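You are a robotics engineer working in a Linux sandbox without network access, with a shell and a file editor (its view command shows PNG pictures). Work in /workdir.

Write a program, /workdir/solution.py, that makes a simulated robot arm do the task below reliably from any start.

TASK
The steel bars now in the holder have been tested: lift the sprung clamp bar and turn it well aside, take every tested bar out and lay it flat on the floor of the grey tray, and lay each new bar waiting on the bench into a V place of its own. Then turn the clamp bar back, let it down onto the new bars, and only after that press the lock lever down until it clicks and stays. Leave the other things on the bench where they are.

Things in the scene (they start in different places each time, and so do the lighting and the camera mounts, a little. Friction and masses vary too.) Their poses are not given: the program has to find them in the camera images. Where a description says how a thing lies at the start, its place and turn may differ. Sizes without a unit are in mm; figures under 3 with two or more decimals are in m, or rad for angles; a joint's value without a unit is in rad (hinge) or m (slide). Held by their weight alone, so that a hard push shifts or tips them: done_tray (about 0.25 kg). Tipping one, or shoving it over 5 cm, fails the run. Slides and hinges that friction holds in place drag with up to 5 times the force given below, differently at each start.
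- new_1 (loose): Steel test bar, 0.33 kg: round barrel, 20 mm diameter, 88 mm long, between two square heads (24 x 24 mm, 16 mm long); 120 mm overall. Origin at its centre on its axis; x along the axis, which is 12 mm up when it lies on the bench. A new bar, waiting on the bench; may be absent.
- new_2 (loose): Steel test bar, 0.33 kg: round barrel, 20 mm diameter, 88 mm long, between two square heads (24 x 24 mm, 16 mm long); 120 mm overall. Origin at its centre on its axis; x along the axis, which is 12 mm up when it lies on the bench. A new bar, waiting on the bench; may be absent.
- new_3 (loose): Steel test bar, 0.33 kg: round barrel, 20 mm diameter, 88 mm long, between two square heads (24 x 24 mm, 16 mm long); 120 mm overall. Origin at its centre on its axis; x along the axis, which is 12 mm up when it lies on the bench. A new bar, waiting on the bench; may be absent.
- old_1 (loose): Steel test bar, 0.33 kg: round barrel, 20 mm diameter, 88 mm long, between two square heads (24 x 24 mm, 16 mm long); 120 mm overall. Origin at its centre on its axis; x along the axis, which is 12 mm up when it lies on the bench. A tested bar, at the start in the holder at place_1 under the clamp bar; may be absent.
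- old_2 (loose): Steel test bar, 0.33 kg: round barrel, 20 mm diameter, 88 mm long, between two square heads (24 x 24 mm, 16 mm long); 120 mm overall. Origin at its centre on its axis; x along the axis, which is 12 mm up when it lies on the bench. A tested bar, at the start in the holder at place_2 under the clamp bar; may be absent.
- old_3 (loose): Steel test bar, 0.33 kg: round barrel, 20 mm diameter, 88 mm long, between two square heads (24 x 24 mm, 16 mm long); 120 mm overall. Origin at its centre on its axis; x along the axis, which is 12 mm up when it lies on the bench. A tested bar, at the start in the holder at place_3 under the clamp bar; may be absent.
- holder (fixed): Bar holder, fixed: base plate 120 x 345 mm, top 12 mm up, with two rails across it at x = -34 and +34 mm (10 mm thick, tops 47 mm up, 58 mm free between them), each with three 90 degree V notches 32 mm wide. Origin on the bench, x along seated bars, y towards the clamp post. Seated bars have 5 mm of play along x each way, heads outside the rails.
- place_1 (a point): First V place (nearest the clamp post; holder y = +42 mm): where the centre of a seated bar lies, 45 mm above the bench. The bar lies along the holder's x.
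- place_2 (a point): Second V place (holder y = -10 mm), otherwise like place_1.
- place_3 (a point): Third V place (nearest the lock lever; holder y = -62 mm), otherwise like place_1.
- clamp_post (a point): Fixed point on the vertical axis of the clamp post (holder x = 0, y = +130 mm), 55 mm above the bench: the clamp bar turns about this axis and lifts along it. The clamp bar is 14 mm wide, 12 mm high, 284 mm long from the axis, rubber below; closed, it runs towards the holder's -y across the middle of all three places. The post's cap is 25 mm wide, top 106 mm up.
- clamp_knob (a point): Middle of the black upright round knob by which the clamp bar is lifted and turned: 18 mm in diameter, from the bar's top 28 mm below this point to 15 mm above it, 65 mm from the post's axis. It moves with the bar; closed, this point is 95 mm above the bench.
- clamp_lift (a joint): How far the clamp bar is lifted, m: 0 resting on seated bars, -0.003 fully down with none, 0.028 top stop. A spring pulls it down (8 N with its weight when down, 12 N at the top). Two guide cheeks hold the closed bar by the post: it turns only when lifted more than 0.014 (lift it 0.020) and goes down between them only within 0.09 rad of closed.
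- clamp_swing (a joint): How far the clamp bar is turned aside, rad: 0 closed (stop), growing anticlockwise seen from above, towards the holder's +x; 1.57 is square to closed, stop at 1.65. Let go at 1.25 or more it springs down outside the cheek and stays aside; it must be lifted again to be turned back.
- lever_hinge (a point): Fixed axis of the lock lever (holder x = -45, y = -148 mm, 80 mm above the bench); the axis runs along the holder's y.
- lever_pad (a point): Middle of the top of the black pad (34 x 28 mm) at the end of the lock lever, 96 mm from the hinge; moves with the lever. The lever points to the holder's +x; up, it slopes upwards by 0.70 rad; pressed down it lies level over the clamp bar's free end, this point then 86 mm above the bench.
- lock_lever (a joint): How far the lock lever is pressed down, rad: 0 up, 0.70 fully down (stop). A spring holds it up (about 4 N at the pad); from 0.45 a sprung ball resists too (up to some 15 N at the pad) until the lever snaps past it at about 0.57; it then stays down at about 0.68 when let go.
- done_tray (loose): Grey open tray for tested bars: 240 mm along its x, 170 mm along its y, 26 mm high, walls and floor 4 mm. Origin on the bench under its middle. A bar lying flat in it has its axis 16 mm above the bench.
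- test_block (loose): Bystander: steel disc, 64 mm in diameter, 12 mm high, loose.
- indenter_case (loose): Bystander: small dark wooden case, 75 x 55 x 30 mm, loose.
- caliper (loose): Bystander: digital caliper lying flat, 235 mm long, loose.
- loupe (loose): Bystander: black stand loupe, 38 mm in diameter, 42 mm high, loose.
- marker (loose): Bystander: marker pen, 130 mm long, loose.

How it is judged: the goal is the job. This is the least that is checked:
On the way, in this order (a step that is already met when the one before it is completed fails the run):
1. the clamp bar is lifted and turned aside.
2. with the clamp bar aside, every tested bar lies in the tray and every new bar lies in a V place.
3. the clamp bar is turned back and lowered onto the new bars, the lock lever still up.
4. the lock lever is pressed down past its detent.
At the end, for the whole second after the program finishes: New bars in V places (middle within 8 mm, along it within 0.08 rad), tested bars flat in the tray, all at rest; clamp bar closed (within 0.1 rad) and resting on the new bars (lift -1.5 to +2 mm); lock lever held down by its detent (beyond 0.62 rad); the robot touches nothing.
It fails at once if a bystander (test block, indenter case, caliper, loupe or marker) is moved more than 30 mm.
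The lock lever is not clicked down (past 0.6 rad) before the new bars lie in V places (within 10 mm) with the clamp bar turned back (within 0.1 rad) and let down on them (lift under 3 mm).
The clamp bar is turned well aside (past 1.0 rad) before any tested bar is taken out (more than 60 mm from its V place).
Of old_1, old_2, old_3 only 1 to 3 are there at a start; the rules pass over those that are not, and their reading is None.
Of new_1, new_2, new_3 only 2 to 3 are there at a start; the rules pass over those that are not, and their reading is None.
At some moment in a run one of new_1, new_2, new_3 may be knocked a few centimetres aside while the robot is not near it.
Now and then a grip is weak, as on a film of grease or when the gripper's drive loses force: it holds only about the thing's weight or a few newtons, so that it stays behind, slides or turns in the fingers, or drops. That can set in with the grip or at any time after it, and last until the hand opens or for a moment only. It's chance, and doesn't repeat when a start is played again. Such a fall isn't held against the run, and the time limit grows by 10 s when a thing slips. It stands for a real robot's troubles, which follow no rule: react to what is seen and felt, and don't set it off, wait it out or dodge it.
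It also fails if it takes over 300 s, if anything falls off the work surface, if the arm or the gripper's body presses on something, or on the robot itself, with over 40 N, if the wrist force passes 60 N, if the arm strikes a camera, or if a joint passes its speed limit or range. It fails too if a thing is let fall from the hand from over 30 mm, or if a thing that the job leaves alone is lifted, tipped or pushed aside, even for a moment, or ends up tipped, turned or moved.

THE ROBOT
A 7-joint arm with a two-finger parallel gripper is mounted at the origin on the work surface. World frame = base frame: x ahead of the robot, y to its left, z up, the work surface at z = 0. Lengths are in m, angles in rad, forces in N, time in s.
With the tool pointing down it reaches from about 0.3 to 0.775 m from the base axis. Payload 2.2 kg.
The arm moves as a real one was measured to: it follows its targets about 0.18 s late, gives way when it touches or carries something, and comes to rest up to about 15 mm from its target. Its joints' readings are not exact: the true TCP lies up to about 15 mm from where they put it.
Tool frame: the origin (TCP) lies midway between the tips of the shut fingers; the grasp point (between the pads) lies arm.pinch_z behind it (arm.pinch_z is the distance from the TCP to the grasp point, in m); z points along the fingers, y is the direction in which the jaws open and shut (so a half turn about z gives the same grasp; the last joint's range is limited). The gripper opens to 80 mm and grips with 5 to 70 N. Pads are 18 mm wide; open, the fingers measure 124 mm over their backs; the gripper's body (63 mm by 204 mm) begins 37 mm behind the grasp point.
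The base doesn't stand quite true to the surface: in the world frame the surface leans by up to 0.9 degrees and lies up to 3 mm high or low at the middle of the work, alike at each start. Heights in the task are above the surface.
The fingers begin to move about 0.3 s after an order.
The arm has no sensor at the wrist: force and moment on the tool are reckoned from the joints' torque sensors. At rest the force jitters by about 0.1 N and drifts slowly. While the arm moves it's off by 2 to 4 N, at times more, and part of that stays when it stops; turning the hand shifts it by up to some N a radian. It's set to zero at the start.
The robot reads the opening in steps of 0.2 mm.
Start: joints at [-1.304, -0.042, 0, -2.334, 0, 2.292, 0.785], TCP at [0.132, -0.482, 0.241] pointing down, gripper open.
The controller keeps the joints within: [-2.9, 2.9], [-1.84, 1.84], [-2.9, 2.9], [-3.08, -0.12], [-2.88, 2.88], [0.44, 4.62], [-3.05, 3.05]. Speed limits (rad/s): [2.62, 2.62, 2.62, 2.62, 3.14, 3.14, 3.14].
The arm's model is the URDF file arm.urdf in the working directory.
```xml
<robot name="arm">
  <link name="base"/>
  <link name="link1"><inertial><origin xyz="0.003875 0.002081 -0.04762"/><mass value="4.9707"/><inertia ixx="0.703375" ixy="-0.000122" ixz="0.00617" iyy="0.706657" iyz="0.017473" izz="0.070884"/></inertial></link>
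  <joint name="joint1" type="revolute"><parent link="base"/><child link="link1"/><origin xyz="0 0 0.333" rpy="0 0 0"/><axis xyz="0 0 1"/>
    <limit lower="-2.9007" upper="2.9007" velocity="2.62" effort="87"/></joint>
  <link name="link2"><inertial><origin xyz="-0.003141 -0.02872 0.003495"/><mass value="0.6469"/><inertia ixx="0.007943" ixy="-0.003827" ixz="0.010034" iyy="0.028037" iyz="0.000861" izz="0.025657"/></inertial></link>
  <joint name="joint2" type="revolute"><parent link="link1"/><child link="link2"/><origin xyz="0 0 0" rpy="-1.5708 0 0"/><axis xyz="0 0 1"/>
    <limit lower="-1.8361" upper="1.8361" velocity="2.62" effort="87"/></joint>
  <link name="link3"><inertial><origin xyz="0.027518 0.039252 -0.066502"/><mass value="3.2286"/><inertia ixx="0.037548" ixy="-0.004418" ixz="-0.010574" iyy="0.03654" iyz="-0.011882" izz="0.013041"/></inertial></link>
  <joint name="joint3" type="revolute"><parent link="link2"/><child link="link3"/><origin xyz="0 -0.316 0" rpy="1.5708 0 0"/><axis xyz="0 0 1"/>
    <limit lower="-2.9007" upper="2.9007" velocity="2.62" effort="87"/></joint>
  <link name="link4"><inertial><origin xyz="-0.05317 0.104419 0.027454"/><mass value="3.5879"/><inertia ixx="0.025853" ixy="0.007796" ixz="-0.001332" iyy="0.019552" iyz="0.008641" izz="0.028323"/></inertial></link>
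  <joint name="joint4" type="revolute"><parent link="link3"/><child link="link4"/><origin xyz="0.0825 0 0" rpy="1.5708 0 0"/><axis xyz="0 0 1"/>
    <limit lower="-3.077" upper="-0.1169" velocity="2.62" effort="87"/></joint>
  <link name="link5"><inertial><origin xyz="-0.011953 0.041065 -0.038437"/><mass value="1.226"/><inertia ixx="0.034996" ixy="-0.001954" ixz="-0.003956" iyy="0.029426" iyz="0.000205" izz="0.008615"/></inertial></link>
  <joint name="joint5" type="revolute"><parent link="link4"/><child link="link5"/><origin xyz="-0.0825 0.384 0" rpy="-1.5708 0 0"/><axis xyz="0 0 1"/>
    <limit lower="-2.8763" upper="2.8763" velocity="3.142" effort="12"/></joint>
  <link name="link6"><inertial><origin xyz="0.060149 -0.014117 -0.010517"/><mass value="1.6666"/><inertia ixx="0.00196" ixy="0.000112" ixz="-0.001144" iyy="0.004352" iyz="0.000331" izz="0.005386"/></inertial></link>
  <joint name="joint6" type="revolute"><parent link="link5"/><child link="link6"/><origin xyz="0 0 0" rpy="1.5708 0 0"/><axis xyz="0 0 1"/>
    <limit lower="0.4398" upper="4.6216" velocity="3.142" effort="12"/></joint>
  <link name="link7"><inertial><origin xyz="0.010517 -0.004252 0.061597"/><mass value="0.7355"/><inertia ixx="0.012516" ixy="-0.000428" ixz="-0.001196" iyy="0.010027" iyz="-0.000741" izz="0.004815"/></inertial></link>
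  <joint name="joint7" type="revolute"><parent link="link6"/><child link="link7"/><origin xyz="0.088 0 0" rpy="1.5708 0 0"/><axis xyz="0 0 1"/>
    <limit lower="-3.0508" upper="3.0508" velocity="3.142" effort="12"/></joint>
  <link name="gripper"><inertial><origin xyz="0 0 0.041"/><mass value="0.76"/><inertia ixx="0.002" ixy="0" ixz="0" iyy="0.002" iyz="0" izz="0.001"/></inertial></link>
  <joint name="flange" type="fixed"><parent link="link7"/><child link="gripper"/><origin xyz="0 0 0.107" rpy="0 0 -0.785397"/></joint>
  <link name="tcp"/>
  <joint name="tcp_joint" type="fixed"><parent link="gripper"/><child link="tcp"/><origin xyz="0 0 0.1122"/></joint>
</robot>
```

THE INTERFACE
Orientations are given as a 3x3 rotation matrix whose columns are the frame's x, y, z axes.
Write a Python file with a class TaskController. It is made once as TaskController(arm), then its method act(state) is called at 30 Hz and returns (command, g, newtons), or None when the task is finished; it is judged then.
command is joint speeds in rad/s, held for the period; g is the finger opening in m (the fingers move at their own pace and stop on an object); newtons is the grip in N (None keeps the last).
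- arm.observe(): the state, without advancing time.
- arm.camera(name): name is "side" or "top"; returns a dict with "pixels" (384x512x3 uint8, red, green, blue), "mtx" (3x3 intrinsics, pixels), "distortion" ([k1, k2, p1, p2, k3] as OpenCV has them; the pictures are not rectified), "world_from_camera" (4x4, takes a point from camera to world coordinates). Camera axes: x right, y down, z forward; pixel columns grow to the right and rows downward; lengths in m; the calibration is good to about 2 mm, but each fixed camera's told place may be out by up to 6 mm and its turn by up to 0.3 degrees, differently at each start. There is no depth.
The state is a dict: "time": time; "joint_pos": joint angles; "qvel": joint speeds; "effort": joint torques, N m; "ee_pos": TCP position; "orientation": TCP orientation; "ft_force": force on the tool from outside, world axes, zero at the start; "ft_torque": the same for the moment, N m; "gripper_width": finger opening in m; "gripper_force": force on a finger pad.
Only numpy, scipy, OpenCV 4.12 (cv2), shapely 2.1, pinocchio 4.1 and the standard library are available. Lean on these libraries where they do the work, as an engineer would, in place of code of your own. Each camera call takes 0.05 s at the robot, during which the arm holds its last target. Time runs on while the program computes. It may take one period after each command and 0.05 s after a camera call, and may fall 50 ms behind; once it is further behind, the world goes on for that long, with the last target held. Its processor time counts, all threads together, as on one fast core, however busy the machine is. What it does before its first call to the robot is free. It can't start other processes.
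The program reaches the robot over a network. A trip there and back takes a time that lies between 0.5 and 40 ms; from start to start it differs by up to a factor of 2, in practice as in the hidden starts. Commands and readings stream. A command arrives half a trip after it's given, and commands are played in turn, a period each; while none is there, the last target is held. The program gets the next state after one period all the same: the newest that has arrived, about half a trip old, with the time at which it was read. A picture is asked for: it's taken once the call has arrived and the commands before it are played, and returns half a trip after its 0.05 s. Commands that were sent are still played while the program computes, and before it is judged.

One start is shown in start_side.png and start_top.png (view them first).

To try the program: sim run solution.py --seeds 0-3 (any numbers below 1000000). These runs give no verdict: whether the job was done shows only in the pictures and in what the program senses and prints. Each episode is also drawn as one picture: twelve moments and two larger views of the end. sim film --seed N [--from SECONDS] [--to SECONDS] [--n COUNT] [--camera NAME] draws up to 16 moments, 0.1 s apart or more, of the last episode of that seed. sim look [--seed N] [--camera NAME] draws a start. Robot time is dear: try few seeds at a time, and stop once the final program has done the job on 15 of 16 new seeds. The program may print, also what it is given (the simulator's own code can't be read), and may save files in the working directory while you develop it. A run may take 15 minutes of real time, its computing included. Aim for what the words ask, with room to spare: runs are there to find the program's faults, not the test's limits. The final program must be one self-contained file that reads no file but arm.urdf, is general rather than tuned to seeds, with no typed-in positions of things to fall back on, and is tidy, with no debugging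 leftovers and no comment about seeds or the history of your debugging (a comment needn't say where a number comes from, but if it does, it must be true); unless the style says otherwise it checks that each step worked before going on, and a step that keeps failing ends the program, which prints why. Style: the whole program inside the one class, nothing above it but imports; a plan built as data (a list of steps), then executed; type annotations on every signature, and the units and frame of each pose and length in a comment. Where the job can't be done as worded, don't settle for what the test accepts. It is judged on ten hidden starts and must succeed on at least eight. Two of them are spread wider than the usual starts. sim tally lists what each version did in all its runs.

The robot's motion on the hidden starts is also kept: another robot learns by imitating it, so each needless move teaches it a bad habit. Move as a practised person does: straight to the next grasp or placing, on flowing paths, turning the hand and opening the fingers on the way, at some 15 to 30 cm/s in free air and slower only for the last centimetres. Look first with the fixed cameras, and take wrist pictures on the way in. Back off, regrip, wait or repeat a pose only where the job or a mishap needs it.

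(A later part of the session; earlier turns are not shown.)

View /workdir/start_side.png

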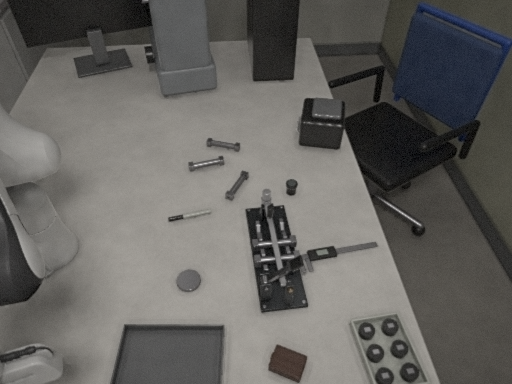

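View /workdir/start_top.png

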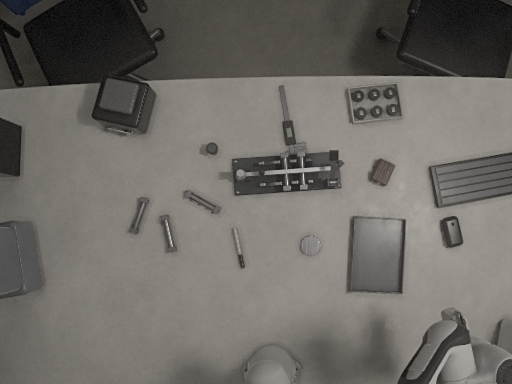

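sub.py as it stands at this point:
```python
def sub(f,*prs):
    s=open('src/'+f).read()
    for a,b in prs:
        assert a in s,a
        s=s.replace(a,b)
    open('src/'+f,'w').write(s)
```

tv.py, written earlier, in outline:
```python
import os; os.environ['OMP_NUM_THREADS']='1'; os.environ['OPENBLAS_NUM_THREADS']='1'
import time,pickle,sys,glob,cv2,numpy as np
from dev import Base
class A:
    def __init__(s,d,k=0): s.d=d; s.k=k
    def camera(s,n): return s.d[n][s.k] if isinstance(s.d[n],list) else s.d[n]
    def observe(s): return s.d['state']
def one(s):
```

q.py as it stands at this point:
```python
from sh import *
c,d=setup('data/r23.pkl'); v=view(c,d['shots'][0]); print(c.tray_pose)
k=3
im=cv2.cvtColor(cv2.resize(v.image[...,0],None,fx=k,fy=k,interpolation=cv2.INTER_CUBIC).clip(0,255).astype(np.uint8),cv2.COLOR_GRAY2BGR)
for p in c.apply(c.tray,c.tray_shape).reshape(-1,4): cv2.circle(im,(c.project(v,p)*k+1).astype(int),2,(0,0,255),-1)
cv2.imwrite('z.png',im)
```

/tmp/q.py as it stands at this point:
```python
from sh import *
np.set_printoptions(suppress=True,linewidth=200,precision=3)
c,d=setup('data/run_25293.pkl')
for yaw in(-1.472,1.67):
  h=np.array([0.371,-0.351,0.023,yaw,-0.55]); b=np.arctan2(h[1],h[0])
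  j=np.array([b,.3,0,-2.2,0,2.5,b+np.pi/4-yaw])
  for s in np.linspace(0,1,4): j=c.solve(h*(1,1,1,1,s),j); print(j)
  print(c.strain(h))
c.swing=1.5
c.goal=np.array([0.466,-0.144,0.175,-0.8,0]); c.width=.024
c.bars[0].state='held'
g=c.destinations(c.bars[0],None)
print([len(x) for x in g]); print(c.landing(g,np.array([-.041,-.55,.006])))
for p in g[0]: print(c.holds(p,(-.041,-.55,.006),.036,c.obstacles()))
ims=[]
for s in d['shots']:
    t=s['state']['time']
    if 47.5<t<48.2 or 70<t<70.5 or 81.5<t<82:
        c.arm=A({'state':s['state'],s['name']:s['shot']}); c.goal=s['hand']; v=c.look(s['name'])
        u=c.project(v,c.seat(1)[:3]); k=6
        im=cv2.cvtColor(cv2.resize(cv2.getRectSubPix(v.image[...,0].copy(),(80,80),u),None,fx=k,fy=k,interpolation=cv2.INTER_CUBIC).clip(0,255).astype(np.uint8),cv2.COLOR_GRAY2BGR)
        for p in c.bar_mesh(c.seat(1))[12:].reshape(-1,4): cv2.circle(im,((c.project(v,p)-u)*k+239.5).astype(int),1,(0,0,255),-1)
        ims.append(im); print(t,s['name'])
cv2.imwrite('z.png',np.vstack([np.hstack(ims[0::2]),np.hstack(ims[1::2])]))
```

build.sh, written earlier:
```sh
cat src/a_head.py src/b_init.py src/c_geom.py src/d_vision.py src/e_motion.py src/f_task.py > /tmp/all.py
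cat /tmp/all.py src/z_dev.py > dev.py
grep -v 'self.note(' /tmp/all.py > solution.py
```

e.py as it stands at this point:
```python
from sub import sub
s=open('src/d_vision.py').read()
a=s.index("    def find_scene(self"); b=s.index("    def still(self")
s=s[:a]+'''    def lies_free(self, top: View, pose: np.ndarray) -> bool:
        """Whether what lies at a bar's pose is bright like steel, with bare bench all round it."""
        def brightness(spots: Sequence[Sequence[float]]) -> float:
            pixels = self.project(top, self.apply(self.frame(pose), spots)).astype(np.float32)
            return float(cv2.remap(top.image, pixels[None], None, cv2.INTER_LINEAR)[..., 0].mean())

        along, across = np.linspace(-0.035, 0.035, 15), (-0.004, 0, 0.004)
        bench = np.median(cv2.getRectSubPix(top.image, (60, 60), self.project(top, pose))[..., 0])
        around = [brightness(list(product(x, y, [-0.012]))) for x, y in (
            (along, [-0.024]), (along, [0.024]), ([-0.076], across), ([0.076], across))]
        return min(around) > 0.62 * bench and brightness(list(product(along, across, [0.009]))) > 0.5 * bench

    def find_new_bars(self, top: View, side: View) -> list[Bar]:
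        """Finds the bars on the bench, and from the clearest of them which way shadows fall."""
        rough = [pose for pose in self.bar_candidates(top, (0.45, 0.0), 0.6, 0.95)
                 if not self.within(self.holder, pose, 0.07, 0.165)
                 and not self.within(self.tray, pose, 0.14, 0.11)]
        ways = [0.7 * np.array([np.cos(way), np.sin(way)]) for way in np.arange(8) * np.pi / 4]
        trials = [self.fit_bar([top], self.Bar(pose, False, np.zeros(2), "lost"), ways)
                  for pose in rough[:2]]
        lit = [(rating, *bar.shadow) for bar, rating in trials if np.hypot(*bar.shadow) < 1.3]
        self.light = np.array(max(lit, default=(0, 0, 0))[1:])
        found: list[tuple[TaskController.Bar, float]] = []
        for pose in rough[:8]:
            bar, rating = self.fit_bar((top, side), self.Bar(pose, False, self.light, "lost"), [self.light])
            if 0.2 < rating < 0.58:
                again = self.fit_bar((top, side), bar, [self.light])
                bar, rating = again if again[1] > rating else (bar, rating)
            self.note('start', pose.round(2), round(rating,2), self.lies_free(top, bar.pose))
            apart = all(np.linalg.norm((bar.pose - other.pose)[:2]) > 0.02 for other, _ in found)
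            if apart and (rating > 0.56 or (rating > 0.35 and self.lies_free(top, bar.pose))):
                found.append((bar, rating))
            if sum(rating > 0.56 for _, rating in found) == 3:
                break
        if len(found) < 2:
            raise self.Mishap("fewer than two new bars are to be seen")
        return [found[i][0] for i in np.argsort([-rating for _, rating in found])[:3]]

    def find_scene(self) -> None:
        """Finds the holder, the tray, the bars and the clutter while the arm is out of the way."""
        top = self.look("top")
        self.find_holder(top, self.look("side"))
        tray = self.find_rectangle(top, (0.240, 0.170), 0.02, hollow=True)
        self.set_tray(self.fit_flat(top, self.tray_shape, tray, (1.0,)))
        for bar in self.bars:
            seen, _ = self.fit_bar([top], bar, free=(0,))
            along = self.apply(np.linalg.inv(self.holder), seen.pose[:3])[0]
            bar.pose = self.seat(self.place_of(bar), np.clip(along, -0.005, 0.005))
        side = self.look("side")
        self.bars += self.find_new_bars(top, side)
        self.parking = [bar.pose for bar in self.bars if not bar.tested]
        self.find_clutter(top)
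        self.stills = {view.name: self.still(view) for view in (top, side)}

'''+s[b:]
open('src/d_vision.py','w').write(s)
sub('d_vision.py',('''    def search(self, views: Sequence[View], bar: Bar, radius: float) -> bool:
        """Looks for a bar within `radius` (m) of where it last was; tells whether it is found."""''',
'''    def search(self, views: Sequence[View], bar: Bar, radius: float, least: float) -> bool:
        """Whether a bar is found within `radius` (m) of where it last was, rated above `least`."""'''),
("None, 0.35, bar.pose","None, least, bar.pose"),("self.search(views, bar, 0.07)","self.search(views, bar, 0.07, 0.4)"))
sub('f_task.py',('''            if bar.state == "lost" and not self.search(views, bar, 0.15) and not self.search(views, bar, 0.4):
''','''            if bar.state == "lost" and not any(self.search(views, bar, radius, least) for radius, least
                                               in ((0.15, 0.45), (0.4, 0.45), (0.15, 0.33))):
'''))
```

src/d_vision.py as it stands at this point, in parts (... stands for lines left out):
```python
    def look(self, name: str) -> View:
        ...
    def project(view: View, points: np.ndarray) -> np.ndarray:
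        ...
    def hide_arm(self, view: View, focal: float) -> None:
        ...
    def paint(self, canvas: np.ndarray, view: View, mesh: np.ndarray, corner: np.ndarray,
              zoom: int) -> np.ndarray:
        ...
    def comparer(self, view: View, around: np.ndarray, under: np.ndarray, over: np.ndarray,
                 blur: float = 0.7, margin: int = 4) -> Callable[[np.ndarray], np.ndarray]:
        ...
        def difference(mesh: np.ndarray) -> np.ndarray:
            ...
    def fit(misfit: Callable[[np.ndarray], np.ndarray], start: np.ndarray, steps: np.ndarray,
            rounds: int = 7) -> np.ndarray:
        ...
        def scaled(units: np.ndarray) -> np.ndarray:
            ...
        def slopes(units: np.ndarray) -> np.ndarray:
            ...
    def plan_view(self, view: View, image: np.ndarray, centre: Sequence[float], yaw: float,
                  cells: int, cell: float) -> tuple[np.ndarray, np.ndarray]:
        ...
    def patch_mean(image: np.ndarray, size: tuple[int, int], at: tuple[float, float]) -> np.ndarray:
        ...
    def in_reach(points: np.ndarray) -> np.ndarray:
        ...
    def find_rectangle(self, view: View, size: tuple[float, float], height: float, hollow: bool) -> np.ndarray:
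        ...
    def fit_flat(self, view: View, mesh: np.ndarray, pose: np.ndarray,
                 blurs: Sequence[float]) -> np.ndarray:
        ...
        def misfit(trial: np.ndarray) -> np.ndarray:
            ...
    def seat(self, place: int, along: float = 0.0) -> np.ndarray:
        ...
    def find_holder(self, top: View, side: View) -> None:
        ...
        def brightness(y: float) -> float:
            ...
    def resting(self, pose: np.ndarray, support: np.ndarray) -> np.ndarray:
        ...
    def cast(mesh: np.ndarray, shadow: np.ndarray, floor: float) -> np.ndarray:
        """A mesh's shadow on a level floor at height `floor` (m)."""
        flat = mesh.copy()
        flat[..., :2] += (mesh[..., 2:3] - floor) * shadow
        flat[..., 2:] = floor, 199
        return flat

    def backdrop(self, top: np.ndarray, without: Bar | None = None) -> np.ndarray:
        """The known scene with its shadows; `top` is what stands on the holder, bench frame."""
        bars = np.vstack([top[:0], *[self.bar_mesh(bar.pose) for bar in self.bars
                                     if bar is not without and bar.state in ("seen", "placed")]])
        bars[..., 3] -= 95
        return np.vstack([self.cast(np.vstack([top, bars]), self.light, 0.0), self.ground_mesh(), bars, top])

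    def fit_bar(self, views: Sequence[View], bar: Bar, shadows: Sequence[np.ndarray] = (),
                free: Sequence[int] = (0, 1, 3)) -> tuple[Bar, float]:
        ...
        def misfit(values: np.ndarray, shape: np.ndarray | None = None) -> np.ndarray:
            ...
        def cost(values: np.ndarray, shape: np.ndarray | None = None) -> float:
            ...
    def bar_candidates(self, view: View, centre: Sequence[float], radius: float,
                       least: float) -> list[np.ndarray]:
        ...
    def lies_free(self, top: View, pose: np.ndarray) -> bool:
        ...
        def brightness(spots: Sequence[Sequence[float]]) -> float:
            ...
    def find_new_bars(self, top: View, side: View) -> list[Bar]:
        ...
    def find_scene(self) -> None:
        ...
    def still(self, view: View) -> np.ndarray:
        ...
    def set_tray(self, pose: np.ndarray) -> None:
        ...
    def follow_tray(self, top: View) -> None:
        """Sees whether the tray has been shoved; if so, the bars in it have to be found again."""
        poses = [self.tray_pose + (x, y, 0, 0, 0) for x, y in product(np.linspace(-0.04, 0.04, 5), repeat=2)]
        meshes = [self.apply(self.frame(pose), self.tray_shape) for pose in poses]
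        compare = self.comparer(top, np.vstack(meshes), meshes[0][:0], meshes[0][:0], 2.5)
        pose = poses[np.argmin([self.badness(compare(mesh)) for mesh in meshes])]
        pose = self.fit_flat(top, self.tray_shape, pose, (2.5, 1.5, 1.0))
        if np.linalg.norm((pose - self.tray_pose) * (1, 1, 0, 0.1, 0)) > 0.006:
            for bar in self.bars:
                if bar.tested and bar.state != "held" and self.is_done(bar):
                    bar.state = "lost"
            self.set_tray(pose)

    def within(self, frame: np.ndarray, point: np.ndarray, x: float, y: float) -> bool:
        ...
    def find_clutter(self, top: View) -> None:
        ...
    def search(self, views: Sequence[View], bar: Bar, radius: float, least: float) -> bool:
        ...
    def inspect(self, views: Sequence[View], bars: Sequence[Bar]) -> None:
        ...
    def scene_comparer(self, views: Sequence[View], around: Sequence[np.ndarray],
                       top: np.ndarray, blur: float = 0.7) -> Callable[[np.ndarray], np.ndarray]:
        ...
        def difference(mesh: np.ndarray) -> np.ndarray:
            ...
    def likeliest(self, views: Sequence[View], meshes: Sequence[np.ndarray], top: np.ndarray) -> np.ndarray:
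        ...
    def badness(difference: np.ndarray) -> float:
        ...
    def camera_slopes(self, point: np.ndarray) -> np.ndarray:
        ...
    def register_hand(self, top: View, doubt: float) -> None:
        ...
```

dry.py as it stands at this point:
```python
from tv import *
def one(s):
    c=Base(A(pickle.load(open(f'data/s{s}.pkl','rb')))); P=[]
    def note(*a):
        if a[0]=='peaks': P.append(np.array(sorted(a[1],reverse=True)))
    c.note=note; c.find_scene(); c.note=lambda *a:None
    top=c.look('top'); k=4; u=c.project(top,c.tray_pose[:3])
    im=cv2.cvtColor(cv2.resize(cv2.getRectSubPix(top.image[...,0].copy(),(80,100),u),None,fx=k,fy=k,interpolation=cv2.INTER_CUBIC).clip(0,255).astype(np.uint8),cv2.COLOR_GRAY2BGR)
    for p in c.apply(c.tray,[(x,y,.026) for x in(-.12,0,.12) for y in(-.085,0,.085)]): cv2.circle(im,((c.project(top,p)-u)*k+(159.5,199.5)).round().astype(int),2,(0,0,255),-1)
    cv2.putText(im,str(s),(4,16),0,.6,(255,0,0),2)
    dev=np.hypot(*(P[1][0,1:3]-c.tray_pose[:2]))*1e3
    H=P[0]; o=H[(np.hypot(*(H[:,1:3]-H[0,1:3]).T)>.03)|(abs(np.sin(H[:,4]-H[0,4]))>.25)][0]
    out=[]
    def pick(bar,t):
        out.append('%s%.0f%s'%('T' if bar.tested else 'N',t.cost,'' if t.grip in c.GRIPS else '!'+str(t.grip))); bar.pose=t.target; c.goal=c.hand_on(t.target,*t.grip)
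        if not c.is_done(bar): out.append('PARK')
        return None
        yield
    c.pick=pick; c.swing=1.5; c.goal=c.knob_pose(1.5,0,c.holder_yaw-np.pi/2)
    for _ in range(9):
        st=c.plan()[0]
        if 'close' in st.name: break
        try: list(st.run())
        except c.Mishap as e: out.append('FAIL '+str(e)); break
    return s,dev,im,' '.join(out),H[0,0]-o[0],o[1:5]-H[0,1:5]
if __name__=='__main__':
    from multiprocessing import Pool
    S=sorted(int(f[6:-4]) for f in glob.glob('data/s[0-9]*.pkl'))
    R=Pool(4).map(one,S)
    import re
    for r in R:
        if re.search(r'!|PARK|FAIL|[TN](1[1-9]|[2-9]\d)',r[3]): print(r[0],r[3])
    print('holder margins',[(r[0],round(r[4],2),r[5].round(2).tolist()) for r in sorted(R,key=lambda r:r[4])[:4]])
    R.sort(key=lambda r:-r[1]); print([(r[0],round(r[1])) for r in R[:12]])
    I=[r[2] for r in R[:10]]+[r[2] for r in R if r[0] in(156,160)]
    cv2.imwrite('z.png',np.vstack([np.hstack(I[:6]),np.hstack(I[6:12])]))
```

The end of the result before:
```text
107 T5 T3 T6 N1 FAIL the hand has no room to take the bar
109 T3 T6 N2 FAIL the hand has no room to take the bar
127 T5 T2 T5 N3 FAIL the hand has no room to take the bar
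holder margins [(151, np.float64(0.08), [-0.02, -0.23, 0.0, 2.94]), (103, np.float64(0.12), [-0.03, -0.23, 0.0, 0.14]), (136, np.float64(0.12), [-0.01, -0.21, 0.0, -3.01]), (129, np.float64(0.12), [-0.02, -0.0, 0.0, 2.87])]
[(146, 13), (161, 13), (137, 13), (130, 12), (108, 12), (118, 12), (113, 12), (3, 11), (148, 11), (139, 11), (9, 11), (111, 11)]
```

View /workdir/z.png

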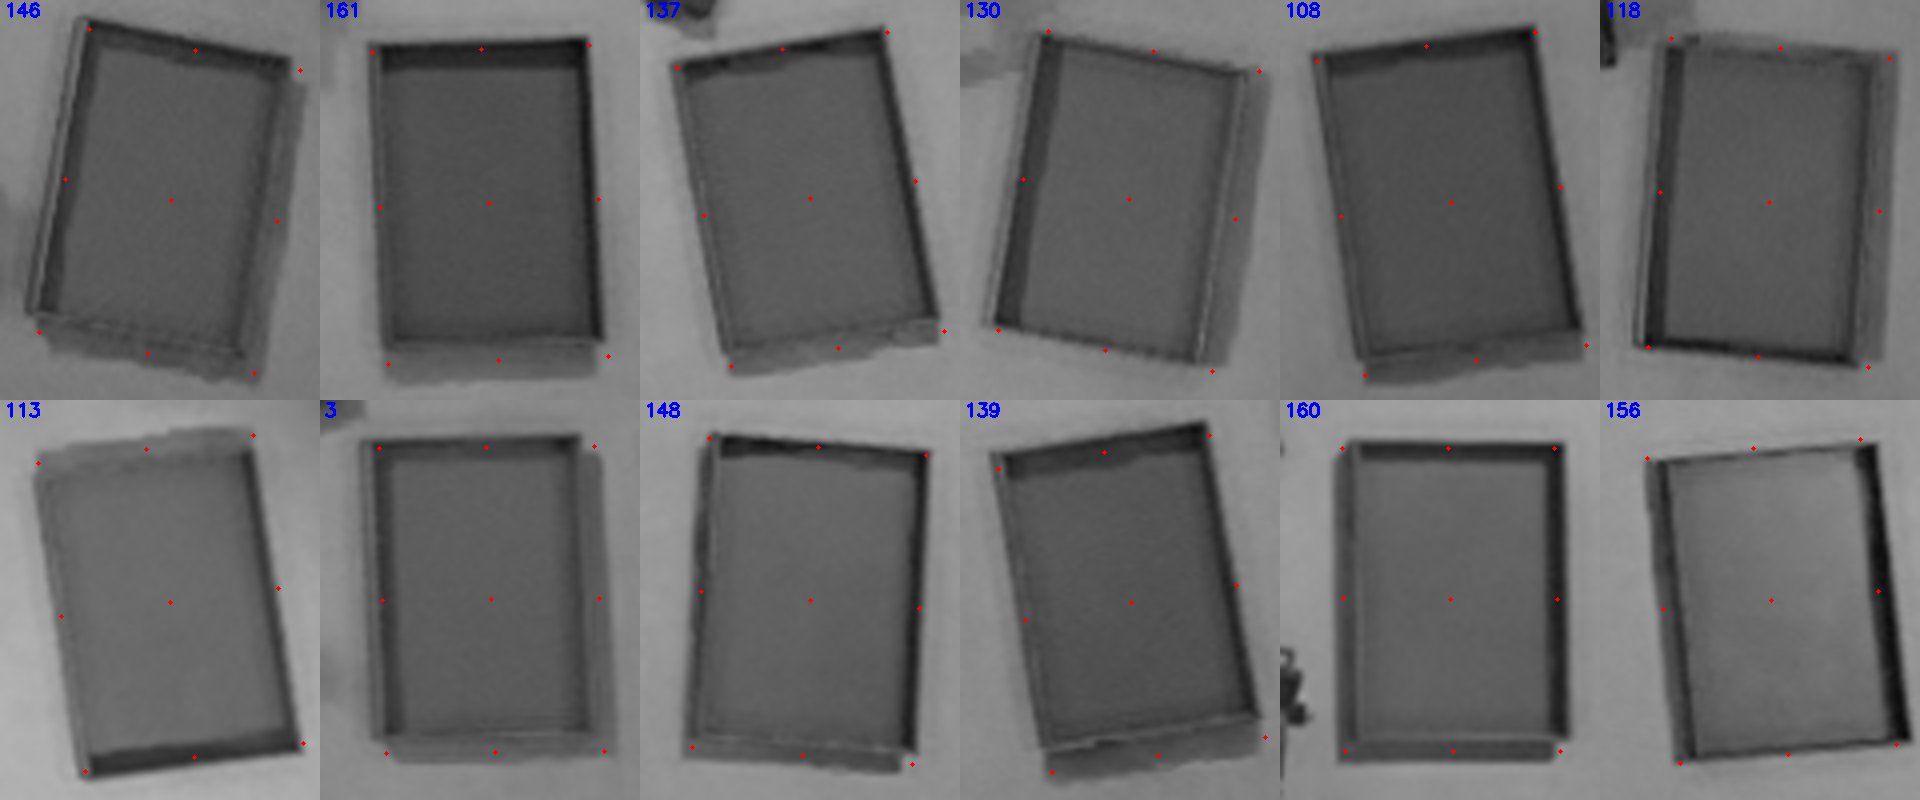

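```bash
cd /workdir && cat > e.py <<'E'
from sub import sub
sub('d_vision.py',
('''    def backdrop(self, top''','''    def shaded_tray(self) -> np.ndarray:
        """The tray with the shadows of its walls, inside and outside it; tray frame."""
        light = self.light @ self.tray[:2, :2]
        floor, walls = self.tray_shape[:1], self.tray_shape[1:].reshape(4, -1, 4, 4)
        inner = [self.cast(wall, light, 0.004) - (0, 0, 0, 1) for wall in walls
                 if wall[..., :2].mean((0, 1)) @ light < 0]
        return np.vstack([self.cast(self.tray_shape, light, 0.0), floor, *inner, *walls])

    def backdrop(self, top'''),
("        return np.vstack([self.cast(np.vstack([top, bars]), self.light, 0.0), self.ground_mesh(), bars, top])",
 "        return np.vstack([self.cast(np.vstack([top, bars]), self.light, 0.0),\n                          self.apply(self.tray, self.shaded_tray()),\n                          self.apply(self.holder, self.base_shape), bars, top])"),
('''        tray = self.find_rectangle(top, (0.240, 0.170), 0.02, hollow=True)
        self.set_tray(self.fit_flat(top, self.tray_shape, tray, (1.0,)))
''','''        self.set_tray(self.find_rectangle(top, (0.240, 0.170), 0.02, hollow=True))
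'''),
('''        self.parking = [''','''        self.set_tray(self.fit_flat(top, self.shaded_tray(), self.tray_pose, (1.3, 0.7)))
        self.parking = ['''),
('''        poses = [self.tray_pose + (x, y, 0, 0, 0) for''','''        shape = self.shaded_tray()
        poses = [self.tray_pose + (x, y, 0, 0, 0) for'''),
("meshes = [self.apply(self.frame(pose), self.tray_shape) for pose in poses]","meshes = [self.apply(self.frame(pose), shape) for pose in poses]"),
("meshes[0][:0], meshes[0][:0], 2.5)","shape[:0], shape[:0], 2.5)"),
("self.fit_flat(top, self.tray_shape, pose, (2.5, 1.5, 1.0))","self.fit_flat(top, shape, pose, (2.5, 1.3, 0.7))"),
("if apart and (rating > 0.56 or","if apart and (rating > 0.6 or"),
)
E
python e.py; sh build.sh; python dry.py; cat > q.py <<'E'
from tv import *
np.set_printoptions(suppress=True,linewidth=200,precision=3)
for s in(107,109,127,156,111,144,157):
    c=Base(A(pickle.load(open(f'data/s{s}.pkl','rb')))); c.note=lambda *a:None; c.find_scene()
    for b in c.bars:
        p=c.apply(np.linalg.inv(c.holder),b.pose[:3])
        if b.tested or p[0]<0 or p[1]>.28: continue
        print(s,p,round((b.pose[3]-c.holder_yaw)%np.pi,2))
        for c.swing in(1.3,1.36,1.42,1.5,1.62):
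            print('  ',c.swing,[round(1e3*min(c.clearance(c.raised(c.hand_on(b.pose,*g),h),c.hand_boxes(c.thickness(g[0])+.014),c.obstacles(b)) for h in(0,.035))) for g in (*c.GRIPS,(.052,0,.013),(-.052,0,.013),(.056,.5,.002),(-.056,-.5,.002))])
E
python q.py
```

View /workdir/z.png

```text
107 T5 T3 T6 N1 FAIL the hand has no room to take the bar
109 T3 T6 N2 FAIL the hand has no room to take the bar
127 T5 T2 T5 N3 FAIL the hand has no room to take the bar
holder margins [(151, np.float64(0.08), [-0.02, -0.23, 0.0, 2.94]), (103, np.float64(0.12), [-0.03, -0.23, 0.0, 0.14]), (136, np.float64(0.12), [-0.01, -0.21, 0.0, -3.01]), (129, np.float64(0.12), [-0.02, -0.0, 0.0, 2.87])]
[(146, 23), (139, 20), (113, 19), (159, 19), (4, 19), (137, 19), (152, 19), (115, 19), (112, 18), (127, 18), (105, 17), (148, 17)]
107 [0.056 0.214 0.012] 2.94
   1.3 [-13, -20, -12, -11, -11, -17, -7, -3, -10]
   1.36 [-13, -20, -13, -11, -16, -17, -7, -3, -17]
   1.42 [-13, -20, -13, -11, -16, -17, -7, -3, -20]
   1.5 [-13, -20, -13, -11, -16, -17, -6, -3, -21]
   1.62 [-13, -20, -13, -11, -16, -17, -5, -3, -21]
109 [0.192 0.207 0.012] 2.9
   1.3 [15, 13, 16, 11, 16, 13, 16, 11, 17]
   1.36 [4, 6, 3, 6, 2, 6, 3, 7, 2]
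   1.42 [-6, -2, -11, 0, -12, -2, -2, 0, -14]
   1.5 [-13, -11, -13, -9, -15, -2, -2, -7, -21]
   1.62 [-13, -13, -13, -16, -16, -2, -2, -17, -21]
127 [0.219 0.19  0.012] 2.97
   1.3 [4, 10, -1, 11, -3, 9, -1, 12, -4]
   1.36 [-7, -4, -9, -4, -9, -2, -2, -3, -10]
   1.42 [-13, -13, -13, -15, -16, -2, -2, -17, -17]
   1.5 [-13, -13, -13, -16, -16, -2, -2, -17, -19]
   1.62 [-13, -13, -13, -16, -16, -7, -2, -14, -21]
156 [0.07  0.255 0.012] 0.33
   1.3 [30, 30, 2, 30, -8, 30, 4, 30, -19]
   1.36 [28, 30, 0, 30, -8, 30, 3, 30, -19]
   1.42 [24, 30, -1, 30, -8, 30, 2, 30, -19]
   1.5 [18, 30, -1, 30, -8, 30, -1, 30, -19]
   1.62 [8, 23, -5, 26, -9, 22, -2, 29, -19]
111 [0.174 0.193 0.012] 1.48
   1.3 [30, 30, 4, 30, -10, 30, 7, 30, -20]
   1.36 [30, 30, 0, 30, -11, 30, 3, 30, -21]
   1.42 [30, 30, -4, 30, -15, 30, -1, 30, -21]
   1.5 [30, 30, -12, 30, -16, 30, -5, 30, -20]
   1.62 [10, 30, -13, 30, -16, 30, -9, 30, -15]
144 [0.174 0.17  0.012] 1.43
   1.3 [30, 30, -12, 29, -16, 30, -8, 18, -21]
   1.36 [30, 30, -13, 29, -16, 30, -10, 18, -21]
   1.42 [30, 30, -13, 29, -16, 30, -11, 18, -14]
   1.5 [15, 30, -13, 29, -14, 30, -11, 18, -7]
   1.62 [-13, 30, -13, 29, -10, 30, -10, 18, -4]
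```

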